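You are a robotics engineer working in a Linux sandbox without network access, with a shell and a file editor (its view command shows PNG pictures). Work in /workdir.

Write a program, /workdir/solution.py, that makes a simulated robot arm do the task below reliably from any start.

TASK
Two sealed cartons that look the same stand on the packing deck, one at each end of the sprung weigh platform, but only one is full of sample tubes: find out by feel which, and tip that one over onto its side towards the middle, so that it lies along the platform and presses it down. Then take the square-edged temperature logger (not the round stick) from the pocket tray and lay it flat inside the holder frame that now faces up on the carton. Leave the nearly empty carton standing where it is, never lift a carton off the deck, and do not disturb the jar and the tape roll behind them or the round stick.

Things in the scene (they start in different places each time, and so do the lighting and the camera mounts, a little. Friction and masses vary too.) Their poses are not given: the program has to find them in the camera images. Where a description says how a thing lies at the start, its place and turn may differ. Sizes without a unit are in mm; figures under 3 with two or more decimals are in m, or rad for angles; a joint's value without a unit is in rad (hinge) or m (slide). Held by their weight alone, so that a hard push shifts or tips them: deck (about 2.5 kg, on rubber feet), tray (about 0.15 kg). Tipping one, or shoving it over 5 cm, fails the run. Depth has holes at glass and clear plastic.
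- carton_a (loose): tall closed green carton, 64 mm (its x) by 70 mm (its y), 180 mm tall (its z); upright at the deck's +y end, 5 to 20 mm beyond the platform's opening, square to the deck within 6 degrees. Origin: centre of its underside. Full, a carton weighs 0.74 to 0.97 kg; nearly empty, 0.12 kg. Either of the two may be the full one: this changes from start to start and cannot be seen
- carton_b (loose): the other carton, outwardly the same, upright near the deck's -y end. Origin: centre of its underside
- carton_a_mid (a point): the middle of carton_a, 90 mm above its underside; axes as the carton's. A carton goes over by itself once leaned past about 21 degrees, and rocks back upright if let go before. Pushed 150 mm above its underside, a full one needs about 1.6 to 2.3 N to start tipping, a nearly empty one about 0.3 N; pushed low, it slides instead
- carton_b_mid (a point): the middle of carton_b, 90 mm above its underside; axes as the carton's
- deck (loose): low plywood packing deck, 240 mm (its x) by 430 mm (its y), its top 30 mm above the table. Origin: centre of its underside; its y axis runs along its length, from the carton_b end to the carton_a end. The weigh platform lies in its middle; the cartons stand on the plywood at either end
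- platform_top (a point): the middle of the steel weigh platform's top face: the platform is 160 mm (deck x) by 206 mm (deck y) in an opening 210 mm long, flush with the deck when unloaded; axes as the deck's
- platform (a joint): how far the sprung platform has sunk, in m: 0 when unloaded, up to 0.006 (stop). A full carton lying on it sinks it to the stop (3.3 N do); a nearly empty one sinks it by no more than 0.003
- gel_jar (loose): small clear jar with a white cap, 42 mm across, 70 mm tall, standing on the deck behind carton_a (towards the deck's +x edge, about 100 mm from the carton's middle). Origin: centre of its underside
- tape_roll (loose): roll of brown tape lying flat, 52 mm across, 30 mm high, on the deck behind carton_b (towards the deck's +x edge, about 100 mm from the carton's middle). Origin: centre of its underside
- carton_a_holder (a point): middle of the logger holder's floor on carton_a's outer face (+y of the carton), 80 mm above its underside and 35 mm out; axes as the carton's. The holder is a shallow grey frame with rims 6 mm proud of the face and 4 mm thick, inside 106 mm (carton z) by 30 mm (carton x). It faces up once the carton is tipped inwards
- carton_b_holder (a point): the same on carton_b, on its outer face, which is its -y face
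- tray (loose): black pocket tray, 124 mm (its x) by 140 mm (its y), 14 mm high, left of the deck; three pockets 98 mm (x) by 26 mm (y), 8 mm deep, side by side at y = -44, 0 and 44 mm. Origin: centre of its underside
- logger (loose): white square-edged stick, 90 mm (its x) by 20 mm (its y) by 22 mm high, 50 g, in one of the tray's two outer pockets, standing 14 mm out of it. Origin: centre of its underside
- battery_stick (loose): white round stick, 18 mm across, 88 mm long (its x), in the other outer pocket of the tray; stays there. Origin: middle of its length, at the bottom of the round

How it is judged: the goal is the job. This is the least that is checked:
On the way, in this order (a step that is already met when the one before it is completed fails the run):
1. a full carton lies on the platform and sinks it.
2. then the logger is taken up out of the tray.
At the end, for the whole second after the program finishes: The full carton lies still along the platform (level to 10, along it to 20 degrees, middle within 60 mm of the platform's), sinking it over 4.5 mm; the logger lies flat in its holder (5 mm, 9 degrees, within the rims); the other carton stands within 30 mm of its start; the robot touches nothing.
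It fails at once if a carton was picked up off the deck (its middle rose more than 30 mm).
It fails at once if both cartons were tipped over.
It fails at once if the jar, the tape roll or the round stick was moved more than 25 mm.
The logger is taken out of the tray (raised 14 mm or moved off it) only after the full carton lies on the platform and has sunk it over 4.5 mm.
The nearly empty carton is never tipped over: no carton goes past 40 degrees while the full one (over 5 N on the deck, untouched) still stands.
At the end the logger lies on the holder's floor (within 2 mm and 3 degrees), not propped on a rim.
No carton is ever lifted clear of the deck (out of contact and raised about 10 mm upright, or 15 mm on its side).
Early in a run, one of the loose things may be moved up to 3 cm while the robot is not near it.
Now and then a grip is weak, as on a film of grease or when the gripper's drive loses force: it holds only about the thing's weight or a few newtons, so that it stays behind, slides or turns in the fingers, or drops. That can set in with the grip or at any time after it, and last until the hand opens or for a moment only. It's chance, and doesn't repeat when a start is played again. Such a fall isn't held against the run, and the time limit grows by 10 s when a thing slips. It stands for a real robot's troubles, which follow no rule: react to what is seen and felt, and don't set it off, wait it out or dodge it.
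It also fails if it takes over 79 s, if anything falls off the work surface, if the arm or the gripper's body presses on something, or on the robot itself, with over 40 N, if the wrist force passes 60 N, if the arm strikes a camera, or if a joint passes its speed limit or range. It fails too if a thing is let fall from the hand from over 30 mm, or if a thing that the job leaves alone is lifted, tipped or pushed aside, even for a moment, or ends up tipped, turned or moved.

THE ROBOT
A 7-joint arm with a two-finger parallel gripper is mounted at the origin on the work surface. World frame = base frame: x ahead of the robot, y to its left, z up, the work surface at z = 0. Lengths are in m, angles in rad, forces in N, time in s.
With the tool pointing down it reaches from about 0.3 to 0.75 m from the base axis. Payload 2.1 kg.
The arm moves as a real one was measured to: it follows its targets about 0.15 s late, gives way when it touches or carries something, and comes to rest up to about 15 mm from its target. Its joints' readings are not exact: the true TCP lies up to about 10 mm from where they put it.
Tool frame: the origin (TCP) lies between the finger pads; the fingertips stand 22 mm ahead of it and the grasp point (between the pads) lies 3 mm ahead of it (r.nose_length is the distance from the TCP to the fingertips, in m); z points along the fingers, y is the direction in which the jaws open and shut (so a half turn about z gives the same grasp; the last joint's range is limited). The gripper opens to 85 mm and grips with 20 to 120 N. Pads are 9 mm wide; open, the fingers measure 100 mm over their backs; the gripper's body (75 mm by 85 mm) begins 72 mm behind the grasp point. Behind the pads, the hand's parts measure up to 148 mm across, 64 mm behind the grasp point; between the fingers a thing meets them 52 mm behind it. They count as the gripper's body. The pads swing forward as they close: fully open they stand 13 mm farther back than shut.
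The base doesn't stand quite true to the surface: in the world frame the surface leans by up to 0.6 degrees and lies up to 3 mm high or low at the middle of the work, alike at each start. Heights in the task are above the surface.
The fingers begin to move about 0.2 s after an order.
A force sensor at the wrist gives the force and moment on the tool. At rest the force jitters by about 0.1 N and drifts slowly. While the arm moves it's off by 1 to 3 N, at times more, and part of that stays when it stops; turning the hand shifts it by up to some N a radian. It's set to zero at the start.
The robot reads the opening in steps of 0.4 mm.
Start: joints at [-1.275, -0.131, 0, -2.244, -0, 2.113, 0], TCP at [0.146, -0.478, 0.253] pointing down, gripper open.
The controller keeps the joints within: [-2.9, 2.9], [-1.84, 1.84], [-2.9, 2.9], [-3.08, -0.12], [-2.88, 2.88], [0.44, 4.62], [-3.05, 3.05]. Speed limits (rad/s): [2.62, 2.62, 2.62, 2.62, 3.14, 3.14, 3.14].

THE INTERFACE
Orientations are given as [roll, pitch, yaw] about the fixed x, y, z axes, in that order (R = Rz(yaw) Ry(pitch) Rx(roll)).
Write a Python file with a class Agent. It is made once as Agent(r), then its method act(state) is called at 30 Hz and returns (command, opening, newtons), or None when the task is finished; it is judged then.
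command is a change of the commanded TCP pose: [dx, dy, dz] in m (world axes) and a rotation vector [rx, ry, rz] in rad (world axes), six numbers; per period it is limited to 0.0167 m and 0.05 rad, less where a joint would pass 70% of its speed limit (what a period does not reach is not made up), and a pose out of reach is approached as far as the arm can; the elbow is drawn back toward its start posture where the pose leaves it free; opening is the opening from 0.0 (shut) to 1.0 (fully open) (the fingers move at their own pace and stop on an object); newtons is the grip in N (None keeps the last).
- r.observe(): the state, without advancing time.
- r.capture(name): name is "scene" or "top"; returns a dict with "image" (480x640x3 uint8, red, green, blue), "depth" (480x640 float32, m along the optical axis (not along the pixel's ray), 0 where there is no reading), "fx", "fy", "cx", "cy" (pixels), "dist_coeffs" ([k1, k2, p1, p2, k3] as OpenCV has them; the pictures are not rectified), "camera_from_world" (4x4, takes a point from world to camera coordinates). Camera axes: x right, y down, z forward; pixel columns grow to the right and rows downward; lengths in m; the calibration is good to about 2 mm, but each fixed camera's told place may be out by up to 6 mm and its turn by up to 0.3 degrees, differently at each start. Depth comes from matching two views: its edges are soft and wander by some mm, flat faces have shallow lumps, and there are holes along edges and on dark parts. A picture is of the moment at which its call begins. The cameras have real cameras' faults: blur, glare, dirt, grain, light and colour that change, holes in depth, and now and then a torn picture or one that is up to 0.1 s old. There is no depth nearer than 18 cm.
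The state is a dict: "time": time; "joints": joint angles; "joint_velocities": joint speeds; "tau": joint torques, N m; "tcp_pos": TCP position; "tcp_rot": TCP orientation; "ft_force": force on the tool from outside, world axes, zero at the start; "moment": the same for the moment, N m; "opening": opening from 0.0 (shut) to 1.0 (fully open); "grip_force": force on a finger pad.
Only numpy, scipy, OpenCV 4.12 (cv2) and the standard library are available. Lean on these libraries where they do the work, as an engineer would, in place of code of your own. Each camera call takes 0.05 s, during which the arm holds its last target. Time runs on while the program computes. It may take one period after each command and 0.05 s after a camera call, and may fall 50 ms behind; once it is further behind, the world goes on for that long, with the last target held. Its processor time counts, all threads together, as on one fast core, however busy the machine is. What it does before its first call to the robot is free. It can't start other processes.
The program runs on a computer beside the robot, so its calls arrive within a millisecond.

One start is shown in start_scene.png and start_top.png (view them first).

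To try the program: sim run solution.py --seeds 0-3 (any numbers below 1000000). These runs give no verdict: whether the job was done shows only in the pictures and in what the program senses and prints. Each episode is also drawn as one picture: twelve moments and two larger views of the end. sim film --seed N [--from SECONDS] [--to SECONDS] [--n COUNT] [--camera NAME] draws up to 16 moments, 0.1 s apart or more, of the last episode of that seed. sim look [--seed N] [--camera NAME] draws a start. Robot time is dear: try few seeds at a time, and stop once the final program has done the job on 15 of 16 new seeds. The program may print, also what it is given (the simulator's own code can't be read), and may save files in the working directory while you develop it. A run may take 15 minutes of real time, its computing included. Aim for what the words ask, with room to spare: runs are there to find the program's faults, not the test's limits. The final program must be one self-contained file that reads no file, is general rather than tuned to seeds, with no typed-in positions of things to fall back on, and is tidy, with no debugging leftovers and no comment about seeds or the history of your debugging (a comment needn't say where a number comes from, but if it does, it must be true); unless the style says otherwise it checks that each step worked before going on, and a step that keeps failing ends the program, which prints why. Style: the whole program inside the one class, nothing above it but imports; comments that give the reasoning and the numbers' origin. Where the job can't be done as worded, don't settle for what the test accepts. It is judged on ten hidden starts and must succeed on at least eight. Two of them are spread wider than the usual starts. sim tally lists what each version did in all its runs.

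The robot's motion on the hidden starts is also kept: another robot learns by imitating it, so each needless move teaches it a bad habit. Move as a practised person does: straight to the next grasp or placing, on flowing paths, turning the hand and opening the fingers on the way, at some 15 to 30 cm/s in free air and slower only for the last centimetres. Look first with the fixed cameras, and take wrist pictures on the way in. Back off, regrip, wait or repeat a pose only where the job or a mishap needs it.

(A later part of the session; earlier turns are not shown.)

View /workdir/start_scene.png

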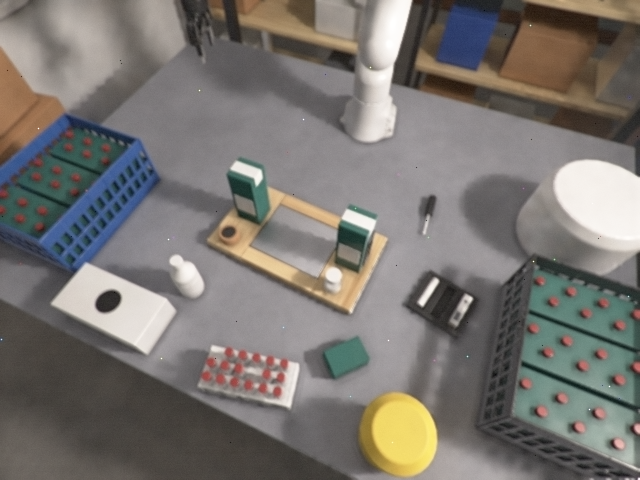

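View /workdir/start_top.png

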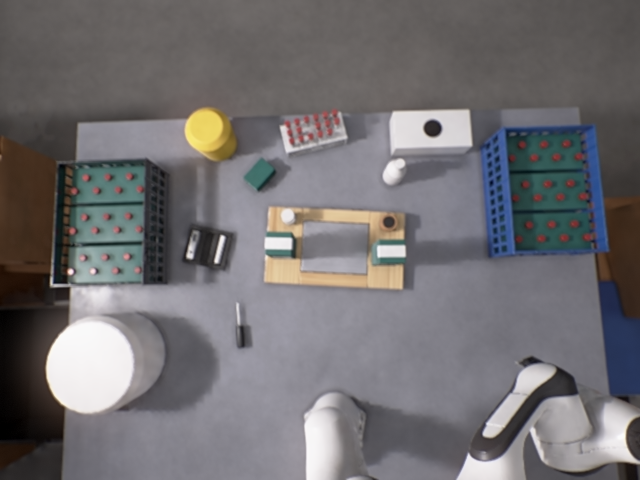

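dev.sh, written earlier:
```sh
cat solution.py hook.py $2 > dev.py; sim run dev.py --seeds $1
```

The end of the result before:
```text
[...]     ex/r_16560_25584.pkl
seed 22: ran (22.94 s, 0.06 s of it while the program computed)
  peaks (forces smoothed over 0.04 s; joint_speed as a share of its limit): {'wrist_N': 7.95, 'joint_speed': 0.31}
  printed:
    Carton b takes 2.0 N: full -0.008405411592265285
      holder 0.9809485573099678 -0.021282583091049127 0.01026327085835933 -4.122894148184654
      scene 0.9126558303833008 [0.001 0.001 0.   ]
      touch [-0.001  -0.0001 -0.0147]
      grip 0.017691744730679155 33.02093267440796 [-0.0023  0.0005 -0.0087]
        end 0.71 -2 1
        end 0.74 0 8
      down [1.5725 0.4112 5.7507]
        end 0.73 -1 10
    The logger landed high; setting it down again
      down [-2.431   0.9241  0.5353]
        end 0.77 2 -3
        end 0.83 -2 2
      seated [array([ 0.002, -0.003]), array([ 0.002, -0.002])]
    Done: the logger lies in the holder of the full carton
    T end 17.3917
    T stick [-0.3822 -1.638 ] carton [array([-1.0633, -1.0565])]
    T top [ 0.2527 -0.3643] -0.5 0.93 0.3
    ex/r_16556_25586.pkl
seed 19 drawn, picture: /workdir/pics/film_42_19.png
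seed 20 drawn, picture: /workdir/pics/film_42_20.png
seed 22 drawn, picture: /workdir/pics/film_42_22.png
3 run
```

```bash
cd /workdir && wc -l solution.py && sed -n 1,420p solution.py
```

```bash
cd /workdir && sed -n '421,$p' solution.py
```

```bash
cd /workdir && cat dev.sh hook.py truth.py; sim tally; ls
```

```text
862 solution.py
from collections import deque
from types import SimpleNamespace

import cv2
import numpy as np
from scipy.interpolate import interp1d
from scipy.optimize import least_squares
from scipy.spatial.transform import Rotation


class Agent:
    """Feel which carton is full, tip it onto the platform, lay the logger in its holder.

    The job is a generator that act() advances once a period. It steers a lead point for the
    fingertips along straight legs; servo() rounds those into one flowing path.
    Positions are as the cameras see them, with heights above the table. `offset` is what has
    been learnt so far about the difference between that and the joints' readings.
    A carton's `side` is -1 at the deck's -y end and +1 at its +y end.
    """

    class Failure(Exception):
        """A step that cannot be made to work."""

    # Heights above the table, from the sizes in the task.
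    DECK_TOP = 0.030
    CARTON_TOP = 0.210
    LYING_TOP = 0.0976  # deck + 70 mm, less 2.4 mm at the holder: only the far end sinks the full 6 mm
    TRAY_TOP = 0.014
    LOGGER_TOP = 0.028  # in its pocket
    CLEAR = 0.265       # over a standing carton, with room for the logger and for rounded corners

    FAST, NEAR, FEEL, TOUCH = 0.26, 0.14, 0.06, 0.028  # m/s
    TURN = 1.1                                          # rad/s, under the 1.5 that a command allows
    LAG = 0.15                                          # s, the arm behind its target
    BLEND = np.linspace(0.0, 0.8, 25)  # s; longer than the arm's own sway (about 0.65 s a swing)

    # Joint friction holds the hand back. Fitted to recorded moves, in the axes outwards, sideways
    # and up: m of extra command for the direction of travel, and s of extra lag for the velocity.
    STICK = np.array([[3.2, 0.0, -4.1], [0.0, 2.8, 0.0], [0.0, 0.0, 2.6]]) / 1000
    DRAG = np.array([[0.06, 0.0, -0.02], [0.0, 0.0, 0.0], [0.0, 0.0, 0.03]])

    PUSH_LEAN = np.radians(12)  # the pads lead, so the wider links behind them stay off the carton
    FULL = 0.8                  # N; leaning an empty carton takes about 0.3, a full one 1.4 or more
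    GRIP_DEPTH = 0.009          # fingertips below the logger's top: clear of the tray and the rims
    GRIP_OPEN = 0.48            # 41 mm: 10 mm free on each side, and both tips land on the tray
    GRIP_FORCE = 40.0
    PRINT_UP = 0.05             # a mark (see fit_bar) above this is the logger's display
    UP = np.array([0.0, 0.0, 1.0])

    def __init__(self, r):
        cv2.setNumThreads(1)
        self.r = r
        self.cameras, self.first_views = {}, {}
        self.offset = np.zeros(3)
        self.opening = 1.0
        self.bias = np.zeros(6)
        self.early = 0.0
        self.trail = deque(maxlen=45)
        self.way = np.zeros(3)
        self.in_pocket = True
        self.forces = deque(maxlen=3)
        self.job = self.work()

    # ------------------------------------------------------------------ moving

    def act(self, state):
        self.state = state
        self.rot = Rotation.from_euler("xyz", state["tcp_rot"])
        self.tip = state["tcp_pos"] + self.rot.apply(self.UP) * self.r.nose_length
        if not self.trail:
            self.sent_pos, self.sent_rot = np.array(state["tcp_pos"]), self.rot
            self.lead = np.r_[self.tip, state["tcp_rot"][0] % (2 * np.pi), state["tcp_rot"][1:]]
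            self.trail.append((state["time"] - 1 / 30, self.lead.copy()))
        self.dt = min(state["time"] - self.trail[-1][0], 0.1)
        self.forces.append(np.linalg.norm(state["ft_force"]))
        if min(self.forces) > 25.0:  # meant touches stay under 15 N, but for a single reading
            print("Stopped: the hand has run into something")
            return None
        try:
            next(self.job)
        except StopIteration:
            return None
        except self.Failure as why:
            print("Stopped:", why)
            return None
        return self.servo(), self.opening, self.GRIP_FORCE

    def servo(self):
        """Follow a moving average of the lead point, and trim out where the arm falls short."""
        now = self.state["time"]
        self.trail.append((now, self.lead - np.r_[self.offset, 0, 0, 0]))
        times, poses = map(np.array, zip(*self.trail))
        past = interp1d(times, poses, axis=0, bounds_error=False, fill_value=(poses[0], poses[-1]))
        weights = np.sin(np.pi * self.BLEND / self.BLEND[-1])
        aim, before, self.due = (np.average(past(now + t - self.BLEND), 0, weights)
                                 for t in (self.early, self.early - 0.05, -self.LAG))
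        velocity = (aim[:3] - before[:3]) / 0.05
        speed = np.linalg.norm(velocity) + 1e-9
        # Friction turns round within the first mm of a new direction and stays so at rest.
        self.way += (velocity / speed - self.way) * min(1.0, speed * self.dt / 0.001)
        axes = Rotation.from_euler("z", np.arctan2(aim[1], aim[0])).as_matrix()
        friction = axes @ (self.STICK @ axes.T @ self.way + self.DRAG @ axes.T @ velocity)
        # The rest is summed up from the error. A gain of 4 /s makes the arm sway at speed, so it is
        # gentle there and firmer for the last centimetres. The sum is unbounded, for it also makes
        # up what the controller drops at a joint's speed limit, but stops against something solid.
        turn_error = Rotation.from_euler("xyz", self.due[3:]) * self.rot.inv()
        self.error = np.r_[self.due[:3] - self.tip, turn_error.as_rotvec()]
        if self.forces[-1] < 10.0:
            self.bias += np.interp(speed, [0.04, 0.12], [3.2, 1.7]) * self.dt * self.error
        rot = Rotation.from_rotvec(self.bias[3:]) * Rotation.from_euler("xyz", aim[3:])
        pos = aim[:3] + friction + self.bias[:3] - rot.apply(self.UP) * self.r.nose_length
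        # Staying inside the limits per period keeps sent_pos and sent_rot equal to the controller's.
        step, turn = pos - self.sent_pos, (rot * self.sent_rot.inv()).as_rotvec()
        step *= min(1.0, 0.016 / (np.linalg.norm(step) + 1e-9))
        turn *= min(1.0, 0.045 / (np.linalg.norm(turn) + 1e-9))
        self.sent_pos = self.sent_pos + step
        self.sent_rot = Rotation.from_rotvec(turn) * self.sent_rot
        return np.r_[step, turn]

    @property
    def here(self):
        """The fingertips, where the cameras would see them."""
        return self.tip + self.offset

    @property
    def gap(self):
        return self.state["opening"] * 0.085

    def go(self, points, speed, angles=None):
        """Lead through the points, turning evenly on the way. Ends before the hand arrives."""
        points = np.vstack([self.lead[:3], points])
        along = np.r_[0, np.cumsum(np.linalg.norm(np.diff(points, axis=0), axis=1) + 1e-9)]
        path = interp1d(along / along[-1], points, axis=0)
        start = self.lead[3:].copy()
        turn = np.zeros(3) if angles is None else angles - start
        duration = max(along[-1] / speed, np.linalg.norm(turn) / self.TURN)
        share = 0.0
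        while share < 1.0:
            share = min(1.0, share + self.dt / duration)
            self.lead = np.r_[path(share), start + share * turn]
            yield

    def wait(self, seconds, until=lambda: False):
        end = self.state["time"] + seconds
        while self.state["time"] < end and not until():
            yield

    def arrive(self, points, speed):
        yield from self.go(points, speed)
        yield from self.wait(self.BLEND[-1] + self.LAG)

    def halt(self, lift=0.0):
        """Give up the travel still under way and stay here, or at once a little higher."""
        stay = np.r_[self.tip + lift * self.UP, self.due[3:]]
        for _, pose in self.trail:
            pose[:] = stay
        self.lead = stay + np.r_[self.offset, 0, 0, 0]
        if lift:
            self.way = self.UP.copy()

    def lower(self, floor, expected=-np.inf):
        """Go slowly down to floor; return whether something stopped the hand before.

        Open pads feel a touch themselves. With the logger held, a sudden 2.5 N (or 6 N in all) is
        a touch below the expected height; the wrist's error changes more slowly than that.
        Higher up it takes 12 N, so as to press a logger flat that has turned in the fingers.
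        """
        forces = deque(maxlen=12)
        start = self.state["ft_force"][2]
        for _ in self.arrive(np.r_[self.lead[:2], floor], self.TOUCH):
            force = self.state["ft_force"][2]
            forces.append(force)
            sudden = force - np.median(forces) > 2.5 or force - start > 6.0
            pads = self.opening > 0 and self.state["grip_force"] > 0.5
            if pads or force - start > 12.0 or (sudden and self.here[2] < expected):
                return True
            yield
        return False

    def over(self, goal):
        """Via points that clear the standing cartons between the lead point and a goal."""
        start, vias = self.lead[:3], []
        span = np.linalg.norm((goal - start)[:2]) + 1e-9
        way = np.r_[(goal - start)[:2] / span, 0.0]
        for carton in self.cartons.values():
            along = (carton - start) @ way
            # Half a carton's diagonal (47 mm) and half the hand (74 mm).
            if 0.03 < along < span and np.linalg.norm((carton - start - along * way)[:2]) < 0.125:
                vias += [max(along - 0.11, 0.0), min(along + 0.10, span)]
        return [np.r_[(start + d * way)[:2], self.CLEAR] for d in sorted(vias)]

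    # ------------------------------------------------------------------ cameras

    @staticmethod
    def heading(yaw):
        return np.array([np.cos(yaw), np.sin(yaw), 0.0])

    @staticmethod
    def nearest_yaw(yaw, wanted):
        """Of yaw and its half turns, the one nearest to wanted."""
        return wanted + (yaw - wanted + np.pi / 2) % np.pi - np.pi / 2

    def local(self, pos, thing):
        """How far pos lies along and across a thing, from its middle."""
        return np.array([(pos - thing.pos) @ self.heading(thing.yaw + turn) for turn in (0, np.pi / 2)])

    def look(self, name):
        shot = self.r.capture(name)
        depth = np.where(shot["depth"] > 0, shot["depth"], np.float32("nan"))
        if name not in self.cameras:
            self.cameras[name] = self.level_camera(shot, depth)
        cam = self.cameras[name]
        points = cv2.transform(cam.rays * depth[..., None], cam.pose[:3])
        return SimpleNamespace(cam=cam, image=shot["image"], points=points)

    def glance(self, name):
        """Look while moving. The target stands still meanwhile, so it is first sent a little ahead."""
        self.early = 0.03
        yield
        self.early = 0.0
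        return self.look(name)

    def see(self, camera, find, tries=3):
        """Look again if a picture is torn or otherwise useless; None if it stays so."""
        for _ in range(tries):
            found = find((yield from self.glance(camera)))
            if found is not None:
                return found
        return None

    def level_camera(self, shot, depth):
        """A camera's rays, and its pose corrected so that it sees the table at z = 0."""
        matrix = np.array([[shot["fx"], 0, shot["cx"]], [0, shot["fy"], shot["cy"]], [0, 0, 1]])
        lens = np.array(shot["dist_coeffs"], float)
        rays = cv2.initInverseRectificationMap(matrix, lens, None, np.eye(3), depth.shape[::-1], cv2.CV_32FC2)[0]
        rays = np.dstack([rays, np.ones_like(depth)])
        pose = np.linalg.inv(shot["camera_from_world"])
        p = cv2.transform(rays[::4, ::4] * depth[::4, ::4, None], pose[:3]).reshape(-1, 3)
        p = p[(p[:, 0] > 0.2) & (np.hypot(p[:, 0], p[:, 1]) < 0.75) & (abs(p[:, 1]) < 0.45) & (abs(p[:, 2]) < 0.04)]
        middle = np.r_[p[:, :2].mean(0), 0.0]
        terms = np.c_[p[:, :2] - middle[:2], np.ones(len(p))]
        above = p[:, 2] - np.median(p[:, 2])
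        for tolerance in (0.012, 0.008, 0.006):  # closing in on twice the depth's 3 mm noise
            table = abs(above) < tolerance
            plane = np.linalg.lstsq(terms[table], p[table, 2], rcond=None)[0]
            above = p[:, 2] - terms @ plane
        level = np.eye(4)
        level[:3, :3] = Rotation.from_rotvec([-plane[1], plane[0], 0]).as_matrix()
        level[:3, 3] = middle - level[:3, :3] @ (middle + plane[2] * self.UP)
        return SimpleNamespace(matrix=matrix, lens=lens, rays=rays, pose=level @ pose)

    def patch(self, view, centre, yaw, size, pixel=0.001):
        """Whiteness and height, resampled on the level plane through centre; columns run along yaw."""
        u, v = self.heading(yaw) * pixel, self.heading(yaw + np.pi / 2) * pixel
        corner = centre - u * (size[0] - 1) / 2 - v * (size[1] - 1) / 2
        plane = np.linalg.inv(view.cam.pose)[:3] @ np.vstack([np.c_[u, v, corner], [0, 0, 1]])
        maps = cv2.initUndistortRectifyMap(view.cam.matrix, view.cam.lens, np.linalg.inv(plane),
                                           np.eye(3), size, cv2.CV_32FC1)
        red, green, blue = cv2.split(cv2.remap(view.image, *maps, cv2.INTER_LINEAR))
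        white = np.minimum(np.minimum(red, green), blue).astype(np.float32)
        return white, cv2.remap(view.points, *maps, cv2.INTER_NEAREST)[..., 2]

    @staticmethod
    def grid(size):
        return np.meshgrid(*(np.arange(n) - (n - 1) / 2 for n in size))

    def fit(self, view, centre, yaw, template, reach, turn=True):
        """Match a template (1 mm a pixel) within reach mm of a guess: pos, yaw and correlation."""
        template = cv2.GaussianBlur(np.float32(template), (0, 0), 2.0)
        size = np.array(template.shape[::-1])
        white, _ = self.patch(view, centre, yaw, tuple(size + 2 * reach))
        _, match, _, corner = cv2.minMaxLoc(cv2.matchTemplate(white, template, cv2.TM_CCOEFF_NORMED))
        warp = np.float32([[1, 0, corner[0]], [0, 1, corner[1]]])
        if turn:
            try:
                match, warp = cv2.findTransformECC(template, white, warp, cv2.MOTION_EUCLIDEAN,
                                                   (cv2.TERM_CRITERIA_COUNT | cv2.TERM_CRITERIA_EPS, 25, 1e-4))
            except cv2.error:  # raised when nothing in the picture resembles the template
                match = 0.0
        du, dv = (warp @ np.r_[(size - 1) / 2, 1] - (size - 1) / 2 - reach) / 1000
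        centre = centre + du * self.heading(yaw) + dv * self.heading(yaw + np.pi / 2)
        return SimpleNamespace(pos=centre, yaw=yaw + np.arctan2(warp[1, 0], warp[0, 0]), match=match)

    @staticmethod
    def slabs(view, z, tolerance, centre, radius):
        """Connected flat tops at height z. Depth's soft edges make them 5 to 20 mm too small."""
        p = view.points
        mask = (abs(p[..., 2] - z) < tolerance) & (abs(p[..., 0] - centre[0]) < radius) \
            & (abs(p[..., 1] - centre[1]) < radius)
        core = cv2.morphologyEx(cv2.medianBlur(np.uint8(mask), 3), cv2.MORPH_OPEN, np.ones((3, 3), np.uint8))
        count, labels, stats, _ = cv2.connectedComponentsWithStats(core)
        labels, p, found = labels[mask], p[mask], []
        for label in range(1, count):
            if stats[label, cv2.CC_STAT_AREA] > 120:  # a third of a carton's top
                q = p[labels == label]
                _, (a, b), angle = cv2.minAreaRect(q[:, :2].copy())
                yaw = np.radians(angle + (90 if b > a else 0))
                axes = np.array([[np.cos(yaw), np.sin(yaw)], [-np.sin(yaw), np.cos(yaw)]])
                ends = np.percentile(q[:, :2] @ axes.T, [1, 99], axis=0)
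                length, width = ends[1] - ends[0]
                found.append(SimpleNamespace(pos=np.r_[ends.mean(0) @ axes, z], yaw=yaw, length=length, width=width))
        return found

    # ------------------------------------------------------------------ finding things

    def find_deck(self, view):
        """The one slab of the deck's height and size in front of the robot; yaw runs to its +y end."""
        for slab in self.slabs(view, self.DECK_TOP, 0.011, (0.5, 0.0), 0.55):
            if abs(slab.length - 0.415) < 0.04 and abs(slab.width - 0.235) < 0.03:
                slab.yaw = self.nearest_yaw(slab.yaw, np.pi / 2)
                return slab
        return None

    def find_standing(self, view, near, radius):
        """The middle of a standing carton's top."""
        tops = [s.pos for s in self.slabs(view, self.CARTON_TOP, 0.012, near, radius + 0.06)
                if 0.04 < s.width and s.length < 0.09 and np.linalg.norm((s.pos - near)[:2]) < radius]
        return min(tops, key=lambda p: np.linalg.norm(p - near), default=None)

    def slant(self, view, pos, yaw):
        """How far a point 1 mm below pos appears shifted in a patch there, along and across."""
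        ray = view.cam.pose[:3, 3] - pos
        return np.array([ray @ self.heading(yaw), ray @ self.heading(yaw + np.pi / 2)]) / ray[2]

    def fit_face(self, view, middle, yaw, turn):
        """Match the lying carton's upper face by its white tape and the holder's grey rims."""
        x, y = self.grid((172, 56))
        slant = self.slant(view, middle, yaw)

        def at(height):  # the first coordinate runs towards the carton's top end
            return -self.side * (x + height * slant[0]), abs(y + height * slant[1])

        u, v = at(-3)  # the tape is on the sunk end; measured in the pictures, it is 32 mm square
        template = 1.0 * ((u > 58) & (v < 16))
        for height, shade in ((1, 0.23), (3, 0.3), (6, 0.4)):
            u, v = at(height)
            template[(abs(u + 10) < 57) & (v < 19) & ((abs(u + 10) > 53) | (v > 15))] = shade
        return self.fit(view, middle, yaw, template, 16, turn)

    def find_lying(self, view):
        """The middle of the tipped carton's upper face; yaw as the deck's."""
        for slab in self.slabs(view, self.LYING_TOP, 0.016, self.deck.pos, 0.25):
            if abs(slab.length - 0.175) < 0.025 and abs(slab.width - 0.06) < 0.02:
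                face = self.fit_face(view, slab.pos, self.nearest_yaw(slab.yaw, self.deck.yaw), True)
                if face.match > 0.6:
                    return face
        return None

    def find_bars(self, view, centre, span, ceiling):
        """White raised bars of the logger's size in a square round centre, lower than ceiling."""
        pixel, edge = 0.003, 22
        n = int(span / pixel) + 2 * edge
        white, height = self.patch(view, centre, 0.0, (n, n), pixel)
        height = cv2.medianBlur(np.nan_to_num(height), 3)
        # Colour shows a bar on the black tray, height shows it on the bright steel.
        relief = np.log(white + 10) + height / 0.012
        best, best_yaw = np.full((n, n), -np.inf, np.float32), np.zeros((n, n))
        for yaw in np.radians(np.arange(0, 180, 10)):
            # Each 30 mm third must stand out from both flanks, and the bar must stop at both ends.
            spin = cv2.getRotationMatrix2D(((n - 1) / 2,) * 2, np.degrees(yaw), 1)
            turned = cv2.warpAffine(relief, spin, (n, n), borderMode=cv2.BORDER_REPLICATE)
            third, beyond = cv2.blur(turned, (9, 5)), cv2.blur(turned, (3, 5))
            ridge = third - np.maximum(np.roll(third, 7, 0), np.roll(third, -7, 0))
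            parts = [np.roll(ridge, k, 1) for k in (-10, 0, 10)]
            parts += [1.5 * (np.roll(third, 10 * k, 1) - np.roll(beyond, 19 * k, 1)) for k in (-1, 1)]
            score = cv2.warpAffine(np.minimum.reduce(parts), spin, (n, n), flags=cv2.INTER_LINEAR | cv2.WARP_INVERSE_MAP)
            best_yaw[score > best] = yaw
            best = np.maximum(best, score)
        best[cv2.dilate(height, np.ones((7, 7), np.uint8)) > ceiling] = 0
        best = np.pad(best[edge:-edge, edge:-edge], edge)
        peaks = np.argwhere((best == cv2.dilate(best, np.ones((15, 15), np.uint8))) & (best > 0.5))
        eye, bars = view.cam.pose[:3, 3], []
        for row, col in sorted(peaks, key=lambda k: -best[tuple(k)])[:8]:
            pos = centre + pixel * np.array([col - (n - 1) / 2, row - (n - 1) / 2, 0])
            tops = self.patch(view, pos, best_yaw[row, col], (60, 10))[1]
            z = np.nanpercentile(np.append(tops, height[row, col]), 70)  # soft edges pull the rest down
            bar = self.fit_bar(view, eye + (pos - eye) * (z - eye[2]) / (pos[2] - eye[2]), best_yaw[row, col])
            bar.score = best[row, col]
            bars.append(bar)
        return [bar for bar in bars if bar.match > 0.6]

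    def fit_bar(self, view, top, yaw, reach=10):
        """The pose of a bar's top face, and how clearly it bears the logger's dark display."""
        # The camera also sees the 14 mm of white side that stand out of a pocket.
        shift = 14 * self.slant(view, top, yaw)
        x, y = self.grid((116, 40))
        template = np.zeros_like(x)
        for share, shade in ((1.0, 0.6), (0.5, 0.6), (0.0, 1.0)):
            template[(abs(x - share * shift[0]) < 45) & (abs(y - share * shift[1]) < 10)] = shade
        bar = self.fit(view, top, yaw, template, reach)
        # Middle line against the edges: about +0.2 at the display, -0.2 along the round stick.
        white = cv2.blur(self.patch(view, bar.pos, bar.yaw, (76, 17))[0], (11, 3))
        bar.mark = np.max(1 - white[8] / (white[[2, 14]].mean(0) + 1))
        return bar

    def find_sticks(self, view):
        """The logger and the round stick: two bars 88 mm apart, left of the deck."""
        centre = np.r_[(self.deck.pos + 0.42 * self.heading(self.deck.yaw))[:2], self.LOGGER_TOP]
        bars = self.find_bars(view, centre, 0.66, 0.045)
        for i, a in enumerate(bars):
            for b in bars[:i]:
                if abs(np.linalg.norm(a.pos - b.pos) - 0.088) < 0.014:
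                    # The logger also stands 4 mm higher, which settles it if glare hides the display.
                    logger, stick = sorted((a, b), key=lambda bar: -bar.mark - bar.pos[2] / 0.04)
                    return self.fit_bar(view, np.r_[logger.pos[:2], self.LOGGER_TOP], logger.yaw), stick
        return None

    def find_in_tray(self, view, reach):
        """The logger in its pocket, within reach mm of where it last lay."""
        if not self.in_pocket:
            return None
        bar = self.fit_bar(view, self.logger.pos, self.logger.yaw, reach)
        return bar if bar.match > 0.68 else None

    def find_fallen(self, view, first_view):
        """The logger anywhere within reach. Clutter is passed over by having been there from the first."""
        def is_new(bar):
            now, before = (self.patch(v, bar.pos, bar.yaw, (70, 12))[1] for v in (view, first_view))
            return np.mean(abs(now - before) > 0.008) > 0.5 or np.linalg.norm(bar.pos - self.logger.pos) < 0.03
```

```text
        bars = [bar for bar in self.find_bars(view, np.r_[self.deck.pos[:2] + [0, 0.12], 0.06], 0.9, 0.145)
                if 0.28 < np.linalg.norm(bar.pos[:2]) < 0.76 and bar.pos[2] > 0.012 and is_new(bar)
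                and np.linalg.norm(bar.pos - self.stick.pos) > 0.025]
        return max(bars, key=lambda bar: bar.score * bar.match, default=None)

    def find_hand(self, view):
        """How far the hand is seen from where it is believed to be (0 if it is not seen well).

        Its base shows in depth as a cylinder 75 mm across, 150 to 185 mm behind the fingertips.
        """
        p = view.points.reshape(-1, 3)
        p = p[(abs(p[:, 2] - self.here[2] - 0.12) < 0.09) & (abs(p[:, 1] - self.here[1]) < 0.15)]
        p = self.rot.apply(p - self.here, inverse=True)
        base = p[(abs(p[:, 2] + 0.167) < 0.018) & (np.hypot(p[:, 0], p[:, 1]) < 0.065), :2]
        if len(base) < 60:
            return np.zeros(3)
        circle = least_squares(lambda c: np.linalg.norm(base - c, axis=1) - 0.0375, [0.0, 0.0],
                               loss="cauchy", f_scale=0.0015)
        x, y = circle.x
        if np.median(abs(circle.fun)) > 0.002 or np.hypot(x, y) > 0.025:
            return np.zeros(3)
        # With the jaws side-on, a lug on the wrist hides one flank of the base and pulls the fit
        # over by about 4 mm; but then both knuckles show, and their middle counts for more.
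        knuckles = p[(abs(p[:, 2] + 0.08) < 0.02) & (abs(p[:, 0] - x) < 0.03) & (abs(p[:, 1] - y) < 0.09), 1]
        if abs(self.slant(view, self.here, self.lead[5])[1]) < 0.35 and len(knuckles) > 100:
            middle = np.percentile(knuckles, [5, 95]).mean()
            y = (y + 2 * middle) / 3 if abs(middle - y) < 0.012 else y
        return self.rot.apply([x, y, 0.0]) * [1, 1, 0]

    def find_end(self, view, top, yaw):
        """The middle of the logger's top, as told by the half that points along yaw.

        In the hand or the holder it lies in shadow and before bright wood, so only edges and
        print are compared. The print, as measured in the pictures: a 6 mm dot on one half, a
        21 by 10 mm display on the other, both 25 mm from the middle; none on the other faces.
        """
        def edges(image):
            return cv2.GaussianBlur(image, (0, 0), 1.5) - cv2.GaussianBlur(image, (0, 0), 6)

        def scores(drawing, low, high):
            # Correlation over the box low..high (mm along, across), for each shift within reach.
            (c0, r0), (c1, r1) = (np.add(corner, (100, 60)).astype(int) for corner in (low, high))
            template = edges(cv2.GaussianBlur(np.float32(drawing), (0, 0), 2))[r0:r1, c0:c1]
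            return cv2.matchTemplate(picture[r0 - reach:r1 + reach, c0 - reach:c1 + reach],
                                     template, cv2.TM_CCOEFF_NORMED)

        size, reach = (200, 120), 12
        picture = edges(np.sqrt(self.patch(view, top, yaw, size)[0]))
        x, y = self.grid(size)
        slant = self.slant(view, top, yaw)
        box = np.where(y * slant[1] > 0, 0.0, 0.3)  # dark carton on the near side, deck beyond
        for depth in range(22, -1, -2):
            box[(abs(x - depth * slant[0]) < 45) & (abs(y - depth * slant[1]) < 10)] = 0.5 if depth else 1.0
        # From 15 mm out, clear of the fingers, to just beyond the outline.
        outline = (15, min(0, 22 * slant[1]) - 15), (52 + max(0, 22 * slant[0]), 15 + max(0, 22 * slant[1]))
        if self.logger.mark > self.PRINT_UP:
            # The outline shifts with the light and the print does not, so the print also scores alone.
            inks = (0.7 * (np.hypot(x - 25, y) < 3), 8), (0.5 * ((abs(x - 25) < 10.5) & (abs(y) < 5)), 15)
            face = 0.3 * (box == 1.0)
            maps = [(scores(box - ink, *outline) + scores(face - ink, (25 - half, -8), (25 + half, 8))) / 2
                    for ink, half in inks]
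        else:
            maps = [scores(box, *outline)]
        _, match, _, corner = cv2.minMaxLoc(np.max(maps, axis=0))
        du, dv = np.array(corner) - reach
        print("    end", round(match, 2), du, dv)
        if match < 0.58 or max(abs(du), abs(dv)) == reach:  # true ones gave over 0.64, others under 0.6
            return None
        return top + (du * self.heading(yaw) + dv * self.heading(yaw + np.pi / 2)) / 1000

    def find_held(self, view, height):
        """Correct the offset by where the held logger, its top at this height, is seen; False if it is not."""
        top = np.r_[self.here[:2], height]
        seen = self.find_end(view, top, self.holder.yaw)
        if seen is not None:
            self.offset += seen - top
        return seen is not None

    def update_cartons(self, view):
        """A carton may have been moved since the survey; 6 mm is beyond the scatter of finding it."""
        for side, known in self.cartons.items():
            seen = self.find_standing(view, known, 0.05)
            if seen is not None and np.linalg.norm(seen - known) > 0.006:
                print("  carton moved", side, seen - known)
                self.cartons[side] = seen

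    # ------------------------------------------------------------------ the steps

    def survey(self):
        def find_all(view):
            self.first_views["scene"] = view
            self.deck = self.find_deck(view)
            if self.deck is None:
                return None
            # A carton's middle lies 105 + 12 + 35 mm from the platform's.
            ends = {side: self.deck.pos + side * 0.152 * self.heading(self.deck.yaw) for side in (-1, 1)}
            cartons = {side: self.find_standing(view, end, 0.09) for side, end in ends.items()}
            sticks = self.find_sticks(view)
            return None if sticks is None or any(c is None for c in cartons.values()) else (cartons, *sticks)

        def find_from_above(view):
            self.first_views["top"] = view
            return self.find_in_tray(view, 25)

        found = yield from self.see("scene", find_all, tries=8)
        if found is None:
            raise self.Failure("cannot find the deck, both cartons and both sticks")
        self.cartons, self.logger, self.stick = found
        # Each camera is some mm out; they meet half way on the logger.
        from_above = (yield from self.see("top", find_from_above)) or self.logger
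        half = (from_above.pos - self.logger.pos) / 2
        self.cameras["top"].pose[:3, 3] -= half
        self.cameras["scene"].pose[:3, 3] += half
        for pos in (self.deck.pos, self.logger.pos, self.stick.pos, *self.cartons.values()):
            pos += half
        points = self.first_views["top"].points[::2, ::2].reshape(-1, 3) - half
        self.obstacles = points[(points[:, 2] > 0.05) & (points[:, 2] < 0.23)]

    def feel(self, inward, goal):
        """Creep against a carton. Return the push it takes in N (0 if it is not reached).

        The wrist's force is out by as much as the push itself. But the pads read 0 in free air
        and half the push each on contact, and the wrist's moment shows it on a 0.25 m lever.
        """
        axis = np.cross(self.UP, inward)
        free, pushes = deque(maxlen=6), []
        for _ in self.arrive(goal, self.FEEL):
            moment = self.state["moment"] @ axis
            by_pads = 2 * self.state["grip_force"]
            by_wrist = (moment - np.median(free or [moment])) / 0.25
            if by_pads > 0.1:
                pushes.append((by_pads + by_wrist) / 2)
            elif by_wrist > 1.2:  # a link touches instead of the pads; sway gives half this at most
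                pushes.append(by_wrist)
            else:
                free.append(moment)
            # The first touch bounces. Five readings (10 mm) are enough unless it is a close call.
            if len(pushes) == 11 or (len(pushes) >= 5 and abs(np.mean(pushes) - self.FULL) > 0.25):
                print("  pushes", np.array(pushes))
                break
            yield
        return np.mean(pushes) if len(pushes) >= 3 else 0.0

    def try_carton(self, side):
        """Lean a carton a few degrees inwards; go on and tip it only if it feels full."""
        inward = -side * self.heading(self.deck.yaw)

        def spot(ahead, z):
            # ahead = 0 where the pads (4.5 mm) should meet the outer face (35 mm).
            return np.r_[(self.cartons[side] + (ahead - 0.0395) * inward)[:2], z]

        # Two fingers 25 mm apart keep the carton square and forgive 20 mm to the side.
        self.opening = 0.3
        route = [spot(-0.085, 0.19)]
        # Leaning carries the wrist 0.3 m * lean farther out, so it is given up near the 0.75 m reach.
        lean = np.clip((0.73 - np.linalg.norm(route[0][:2])) / 0.3, 0.0, self.PUSH_LEAN)
        start = self.here - spot(0.0, 0.0)
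        if start @ inward > 0.25 * abs(np.cross(start, inward)[2]):  # the carton is in the way
            route = [np.r_[self.lead[:2], self.CLEAR], spot(-0.05, self.CLEAR), spot(-0.075, 0.2)]
        yield from self.go(route, self.FAST, [np.pi, -side * lean, self.deck.yaw - np.pi])
        self.update_cartons((yield from self.glance("scene")))
        # The pads meet it 160 mm up, between the holder's rim and the top, and rise as that spot does.
        yield from self.go(spot(-0.035, 0.182), self.NEAR)
        push = yield from self.feel(inward, spot(0.034, 0.198))
        ahead = (self.here - spot(0.0, 0.0)) @ inward
        full = push > self.FULL
        print(f"Carton {'a' if side > 0 else 'b'} takes {push:.1f} N: {'full' if full else 'not full'}", ahead)
        if not full:
            self.halt()
        hand = self.find_hand((yield from self.glance("scene")))
        if full:
            # It goes over after 63 mm (21 degrees at this height); the rest allows for the rounding.
            yield from self.go([spot(ahead + 0.045, 0.204), spot(ahead + 0.095, 0.21), spot(ahead + 0.1, 0.24)], 0.11)
        else:
            yield from self.go([spot(ahead - 0.03, 0.19), spot(ahead - 0.035, 0.23)], 0.11)
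        print("  hand", hand)
        self.offset += hand
        self.lead[:3] += hand
        return full

    def tip_full_carton(self, sides):
        for self.side in sides:
            if (yield from self.try_carton(self.side)):
                self.stood = self.cartons.pop(self.side)
                self.obstacles = self.obstacles[np.linalg.norm((self.obstacles - self.stood)[:, :2], axis=1) > 0.06]
                return
        raise self.Failure("no carton feels full")

    def shove(self, face, way, half, distance):
        """Slide the lying carton: push low, with both fingers, on its side that is half from the middle."""
        behind = np.r_[(face.pos - (half + 0.04) * way)[:2], 0.065]
        above = behind + 0.11 * self.UP
        yaw = self.nearest_yaw(np.arctan2(way[1], way[0]), -np.pi / 4)
        self.opening = 0.3 if half > 0.05 else 0.9  # wide along the long side, to square it too
        yield from self.go(np.r_[self.lead[:2], above[2]], self.FAST)
        yield from self.go([*self.over(above), above], self.FAST, [np.pi, 0.0, yaw])
        yield from self.go(behind, self.NEAR)
        # The upright fingers touch 13 mm ahead of their middle.
        end = behind + (0.04 - 0.013 + distance) * way
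        yield from self.arrive(end, self.FEEL)
        yield from self.go([end - 0.02 * way, end - 0.02 * way + 0.11 * self.UP], self.NEAR)

    def lay_carton(self):
        """Tip the full carton, then check it from over the tray, where the arm is out of the picture."""
        def find(view):
            self.deck = self.find_deck(view) or self.deck
            return self.find_lying(view)

        yield from self.tip_full_carton((-1, 1, -1, 1))
        for _ in range(4):
            scene = yield from self.reach_for_logger()
            face = yield from self.see("top", find, tries=5)
            if face is None:
                self.cartons[self.side] = self.find_standing(scene, self.stood, 0.1)
                if self.cartons[self.side] is None:
                    raise self.Failure("the full carton neither stands nor lies with its holder up")
                yield from self.go(self.lead[:3] + 0.1 * self.UP, self.FAST)
                yield from self.tip_full_carton([self.side])
                continue
            along, across = self.local(face.pos, self.deck)
            print("  holder", face.match, along, across, np.degrees(face.yaw - self.deck.yaw))
            # Overhanging the platform's side (80 mm) it would rest on the plywood; with its middle
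            # over 48 mm back, too little of its weight would be on the platform.
            if abs(across) + 0.032 + 0.09 * abs(np.sin(face.yaw - self.deck.yaw)) > 0.077:
                way = -np.sign(across) * self.heading(self.deck.yaw + np.pi / 2)
                yield from self.shove(face, way, 0.032, abs(across))
            elif self.side * along > 0.048:
                inward = -self.side * self.heading(self.deck.yaw)
                yield from self.shove(face, inward, 0.09, self.side * along - 0.02)
            else:
                # The top camera gives the better yaw. The place is taken from the scene camera,
                # which will watch the logger go in, so that its errors cancel.
                same = self.fit_face(scene, face.pos, face.yaw, False)
                print("  scene", same.match, same.pos - face.pos)
                middle = same.pos if same.match > 0.7 else face.pos
                self.cameras["top"].pose[:3, 3] += middle - face.pos
                self.holder = SimpleNamespace(pos=middle + self.side * 0.010 * self.heading(face.yaw), yaw=face.yaw)
                return
        raise self.Failure("the full carton will not lie on the platform")

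    def grip_angles(self):
        """The hand's angles for taking the logger: upright, unless it must roll away from something."""
        near = self.obstacles - (self.logger.pos - self.GRIP_DEPTH * self.UP)
        near = near[np.hypot(near[:, 0], near[:, 1]) < 0.15]
        swept = np.vstack([near - lift * self.UP for lift in (0.0, 0.04, 0.08, 0.12)])

        def hits(angles):
            x, y, z = Rotation.from_euler("xyz", angles).apply(swept, inverse=True).T
            # Half the part-open hand with 10 mm to spare, by distance behind the fingertips.
            wide = np.interp(-z, [0.03, 0.07, 0.11, 0.13], [0.04, 0.076, 0.076, 0.055])
            thick = np.interp(-z, [0.03, 0.09, 0.11], [0.02, 0.03, 0.05])
            return np.count_nonzero((z < 0) & (abs(y) < wide) & (abs(x) < thick)) // 5

        # The pocket's 6 mm of play lets the logger roll this far as the pads square it.
        yaw = self.nearest_yaw(self.logger.yaw, -np.pi / 6)
        return min(([np.pi + np.radians(roll), 0.0, yaw] for roll in (0, -5, 5, -10, 10, -14, 14)), key=hits)

    def reach_for_logger(self):
        """Bring the open fingers down to just over the logger; return the last scene picture."""
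        self.opening = self.GRIP_OPEN
        view = yield from self.glance("scene")
        self.update_cartons(view)
        seen = self.find_in_tray(view, 38)  # the tray may have been moved by 30 mm
        if seen and np.linalg.norm(seen.pos - self.logger.pos) > 0.004: print("  logger moved", seen.pos - self.logger.pos)
        self.logger = seen or self.logger
        above = self.logger.pos + 0.12 * self.UP
        yield from self.go([*self.over(above), above], self.FAST, self.grip_angles())
        yield from self.go(self.logger.pos + 0.04 * self.UP, self.NEAR)
        # Hand and logger in one picture, taken as the hand comes straight down: neither the
        # camera's errors nor a stale picture spoil the aim.
        view = yield from self.glance("scene")
        hand = self.find_hand(view)
        self.offset += hand
        seen = self.find_in_tray(view, 38)
        print("  hand", hand, "logger", seen and (seen.pos - self.logger.pos, seen.match), np.degrees(self.lead[3:]))
        self.logger = seen or self.logger
        self.lead[:2], self.lead[5] = self.logger.pos[:2], self.nearest_yaw(self.logger.yaw, self.lead[5])
        yield
        self.update_cartons(view)
        yield from self.go(self.logger.pos + 0.008 * self.UP, 0.08)
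        return view

    def holding(self):
        """The logger is 20 mm wide and 22 high; without it the fingers shut."""
        return 0.012 < self.gap < 0.028

    def firm(self):
        return self.state["grip_force"] > self.GRIP_FORCE / 2

    def grip(self):
        """Go the last centimetres down and shut the fingers; return whether they have the logger."""
        top = self.logger.pos[2]
        if self.in_pocket:
            # Heights may be 15 mm out and the logger shows only 14 mm: the tray is found by touch.
            if not (yield from self.lower(self.TRAY_TOP - 0.022)):
                raise self.Failure("the fingertips do not find the tray")
            print("  touch", self.here - self.logger.pos)
            # A rolled hand touches with its lower finger, 25 mm from the middle.
            rolled = abs(np.sin(self.lead[3]))
            self.offset[2] = self.TRAY_TOP + 0.025 * rolled - self.tip[2]
            # The pads swing 3 mm forward as they shut, and would drag the tray if they touched it.
            # The lower finger of a rolled hand rises by itself over its 10 mm way in.
            self.halt(lift=0.003 - 0.010 * rolled)
            yield from self.wait(0.1)
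        elif (yield from self.lower(top - self.GRIP_DEPTH)):
            self.halt(lift=0.003)
        self.opening = 0.0
        yield from self.wait(0.8, until=lambda: self.firm() and self.holding())
        self.seat = self.here[2] - (top - 0.022)  # the fingertips' height above the logger's underside
        print("  grip", self.gap, self.state["grip_force"], self.here - self.logger.pos)
        return self.holding()

    def regrip(self):
        """The grip has gone weak just as the logger is raised: put it back and take hold afresh."""
        print("The grip is weak; gripping again")
        self.halt()
        if self.here[2] > self.logger.pos[2] - 0.022 + self.seat + 0.002:
            yield from self.arrive(np.r_[self.logger.pos[:2], self.here[2]], self.FEEL)
            yield from self.lower(self.logger.pos[2] - self.GRIP_DEPTH, self.here[2])
            self.halt()
        self.opening = self.GRIP_OPEN
        yield from self.wait(0.7, until=lambda: self.gap > 0.032)
        return (yield from self.grip())

    def carry(self):
        """Take the logger to the holder and set it down, still gripped; return whether it is inside."""
        seat = self.holder.pos + self.seat * self.UP
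        above = seat + 0.06 * self.UP
        yield from self.go(self.lead[:3] + 0.045 * self.UP, 0.11)  # straight up out of the pocket
        route = self.over(above) or [np.r_[0.75 * self.lead[:2] + 0.25 * above[:2], above[2] + 0.01]]
        yield from self.go([*route, above], self.FAST, [np.pi, 0.0, self.holder.yaw - np.pi])
        yield from self.go(seat + 0.03 * self.UP, 0.08)
        yield from self.go(seat + 0.02 * self.UP, self.TOUCH)
        # The rims leave 5 mm to each side and the joints' readings are out by more. The hand
        # is found to about 3 mm, and from there the logger itself to about 1 mm. A second look
        # comes when the hand has steadied; only if that disagrees is there a pause to correct.
        view = yield from self.glance("scene")
        self.offset += self.find_hand(view)
        self.find_held(view, self.here[2] - self.seat + 0.022)
        yield from self.go(seat + 0.004 * self.UP, self.TOUCH)
        view, before = (yield from self.glance("scene")), self.offset.copy()
        self.find_held(view, self.here[2] - self.seat + 0.022)
        if np.any(abs(self.local(seat + self.offset - before, self.holder)) > [0.0045, 0.0025]):
            self.halt()
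            yield from self.arrive(seat + 0.012 * self.UP, self.FEEL)
        floor = seat[2] + 0.0035  # a landing below this is on the floor; the rims are 6 mm high
        for tries_left in (2, 1, 0):
            if not (yield from self.lower(seat[2] - 0.012, seat[2] + 0.0085)):
                return False
            self.halt()
            landed = self.here[2]
            print("  down", (self.here - seat) * 1000)
            if landed < floor:
                return True
            # Either it is on a rim or it has slid down in the fingers. The slanting view cannot tell
            # (6 mm up looks like 4 mm across), so its top is taken to be half way between the two.
            seen = self.find_held((yield from self.glance("scene")), self.holder.pos[2] + 0.025)
            inside = seen and np.all(abs(self.local(self.here, self.holder)) < [0.005, 0.002])
            if inside or not tries_left:
                self.halt()
                return inside
            print("The logger landed high; setting it down again")
            floor = max(floor, landed - 0.004)
            self.halt(lift=0.006)
            yield from self.arrive(np.r_[seat[:2], landed + 0.008], self.FEEL)

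    def deliver(self):
        """Carry the logger while watching the grip; return whether it was set down."""
        for _ in range(3):
            carry = self.carry()
            # Once it is well up, going on is safer with a weak grip than any detour.
            while self.holding() and (self.firm() or np.linalg.norm(self.here - self.logger.pos) > 0.02):
                try:
                    yield next(carry)
                except StopIteration as done:
                    return done.value
            if not self.holding():
                print("The logger slipped out of the fingers")
                return False
            if not (yield from self.regrip()):
                return False
        return False

    def let_go(self):
        """Open, and rise until the scene camera sees the whole logger."""
        if self.holding():
            self.opening = 0.55
            yield from self.wait(0.6, until=lambda: self.gap > 0.024)
        yield from self.go(self.lead[:3] + np.clip(self.CLEAR - self.lead[2], 0.0, 0.1) * self.UP, 0.2)
        yield from self.wait(0.7)

    def within_rims(self, middle):
        """The rims leave 8 mm of play along and 5 across; 2 mm are added for the camera."""
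        return middle is not None and np.all(abs(self.local(middle, self.holder)) < [0.010, 0.007])

    def find_seated(self, view):
        """The logger, if both its halves are seen within the rims."""
        top = self.holder.pos + 0.022 * self.UP
        halves = [self.find_end(view, top, self.holder.yaw + turn) for turn in (0, np.pi)]
        print("  seated", [None if end is None else self.local(end, self.holder) for end in halves])
        return self.logger if all(map(self.within_rims, halves)) else None

    def search(self):
        """Find the logger after a mishap; leave the top camera's view only if it is out of its pocket."""
        seen = yield from self.see("scene", lambda view: self.find_in_tray(view, 10), tries=2)
        if seen is None or seen.mark < self.PRINT_UP:
            # High and close to the base, the arm hides nothing within reach.
            self.in_pocket = False
            aside = 0.36 * self.heading(0.7) + 0.32 * self.UP
            yield from self.arrive([np.r_[self.lead[:2], self.CLEAR], aside], self.FAST)
            for camera in ("top", "scene"):
                seen = yield from self.see(camera, lambda view: self.find_fallen(view, self.first_views[camera]))
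                if seen is not None:
                    break
            else:
                raise self.Failure("the logger is not to be seen within reach")
        print("  found", seen)
        self.logger = seen

    def lay_logger(self):
        for tries_left in (3, 2, 1, 0):
            landed = (yield from self.grip()) and (yield from self.deliver())
            yield from self.let_go()
            if landed and (yield from self.see("scene", self.find_seated)):
                return
            yield from self.search()
            # Glare can blind the scene camera; then the top camera has the last word.
            askew = self.nearest_yaw(self.logger.yaw - self.holder.yaw, 0.0)
            if landed and self.within_rims(self.logger.pos) and abs(askew) < np.radians(6):
                return
            if tries_left:
                yield from self.reach_for_logger()
        raise self.Failure("the logger would not go into the holder")

    def work(self):
        yield from self.survey()
        yield from self.lay_carton()
        yield from self.lay_logger()
        if self.logger.mark < self.PRINT_UP:
            print("The logger is in the holder, but its display is not seen: it may lie on its side")
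        else:
            print("Done: the logger lies in the holder of the full carton")
```

```text
cat solution.py hook.py $2 > dev.py; sim run dev.py --seeds $1

import pickle as _pk, os as _os, time as _tm
_Base=Agent
class Agent(_Base):
    def __init__(s,r):
        s._log=[];s._caps=[];s._r=r
        class P:
            nose_length=r.nose_length
            def capture(_,n):
                c=r.capture(n);s._caps.append(dict(name=n,shot=c,state=s.state,offset=s.offset.copy(),where=s._where()));return c
            def observe(_): return r.observe()
        _Base.__init__(s,P())
    def _where(s):
        import sys
        f=sys._getframe(2);o=[]
        while f and f.f_code.co_name!='act': o.append(f.f_code.co_name);f=f.f_back
        return '<'.join(o)
    def act(s,st):
        c=_Base.act(s,st)
        g=s.job;o=[]
        while g is not None and g.gi_frame: o.append(g.gi_frame.f_code.co_name);g=g.gi_yieldfrom
        if c is None:
            for n in('top','scene'): s._caps.append(dict(name=n,shot=s._r.capture(n),state=st,offset=s.offset.copy(),where='final'))
            s._caps=s._caps[:44]+s._caps[44:][-2:]
            for k in s._caps: k['shot']=dict(k['shot'],depth=np.uint16(np.clip(k['shot']['depth'],0,6)*1e4))
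            n='ex/r_%d_%d.pkl'%(_tm.time()%100000,_os.getpid())
            s._caps=s._caps[:28]+s._caps[28:][-2:];_pk.dump(dict(log=s._log,caps=s._caps,poses={k:v.pose for k,v in s.cameras.items()},attrs={k:getattr(s,k,None) for k in('deck','cartons','logger','stick','holder','side')}),open(n,'wb'));print(n)
        else: s._log.append(dict(st,tip=s.tip,offset=s.offset.copy(),bias=s.bias.copy(),lead=s.lead.copy(),error=getattr(s,'error',np.zeros(6)),tag=o[-1] if o[-1] not in('go','glance','wait') else o[-2]))
        return c
np.set_printoptions(precision=4,suppress=True,linewidth=200,legacy='1.25')

_B2=Agent
class Agent(_B2):
    def find_lying(s,v):
        f=_B2.find_lying(s,v);s._face=f or getattr(s,'_face',None);return f
    def work(s):
        try: yield from _B2.work(s)
        except s.Failure as e: print('Stopped:',e);return
        print('T end',s.state['time'])
        yield from s.arrive([s.lead[:3]+[0,0,.08],[.25,.1,.4]],.3)
        H=s.holder
        v=s.look('scene');b=s.fit_bar(v,H.pos+[0,0,.022],H.yaw,20)
        st=s.fit_bar(v,s.stick.pos,s.stick.yaw,20)
        print('T stick',(st.pos-s.stick.pos)[:2]*1000,'carton',[(s.find_standing(v,c,.06)-c)[:2]*1000 for c in s.cartons.values()])
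        yield from s.arrive([[.25,.3,.4]],.3)
        b=s.fit_bar(s.look('top'),H.pos+[0,0,.022],H.yaw,20)
        print('T top',s.local(b.pos,H)*1000,round(np.degrees(b.yaw-H.yaw),1),round(b.match,2),round(b.mark,2))
version 1, cap.py: 8 runs, on seeds 0-7; peak wrist force 0 N, highest fall 0 mm, largest shift of a thing to be left alone 0 mm
version 2, ex1.py: 2 runs, on seeds 0-1; peak wrist force 4 N, highest fall 0 mm, largest shift of a thing to be left alone 263 mm
version 3, dev.py: 2 runs, on seeds 0-1; peak wrist force 8 N, highest fall 0 mm, largest shift of a thing to be left alone 258 mm
version 4, dev.py: 2 runs, on seeds 1-2; peak wrist force 10 N, highest fall 4 mm, largest shift of a thing to be left alone 262 mm
version 5, dev.py: 6 runs, on seeds 2-7; peak wrist force 12 N, highest fall 0 mm, largest shift of a thing to be left alone 265 mm
version 6, dev.py: 4 runs, on seeds 6-9; peak wrist force 10 N, highest fall 0 mm, largest shift of a thing to be left alone 264 mm
version 7, dev.py: 1 runs, on seeds 8; peak wrist force 8 N, highest fall 0 mm, largest shift of a thing to be left alone 261 mm
version 8, dev.py: 6 runs, on seeds 8-13; peak wrist force 18 N, highest fall 0 mm, largest shift of a thing to be left alone 264 mm
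version 9, dev.py: 4 runs, on seeds 14-17; peak wrist force 10 N, highest fall 111 mm, largest shift of a thing to be left alone 260 mm
version 10, dev.py: 4 runs, on seeds 18-21; peak wrist force 61 N, highest fall 0 mm, largest shift of a thing to be left alone 264 mm
version 11, dev.py: 3 runs, on seeds 19-20,22; peak wrist force 10 N, highest fall 0 mm, largest shift of a thing to be left alone 263 mm
The program as it stands hasn't run.
C.png
D.png
G.png
H.png
O.png
P.png
P0.png
P1.png
S.png
T.png
cap.py
cl.py
clr.py
cv.py
cv2_.py
data
dev.py
dev.sh
df.py
drop.py
ev.py
ev2.py
ev3.py
ev4.py
ev5.py
ev6.py
ev7.py
ex
ex1.py
hook.py
id.py
j.py
kin.py
lib.py
off.py
off2.py
pics
pl.py
rg.py
rim.py
shv.py
solution.py
start_scene.png
start_top.png
stop.py
sw.py
truth.py
v.py
v2.py
v3.py
v4.py
v5.py
v6.py
```

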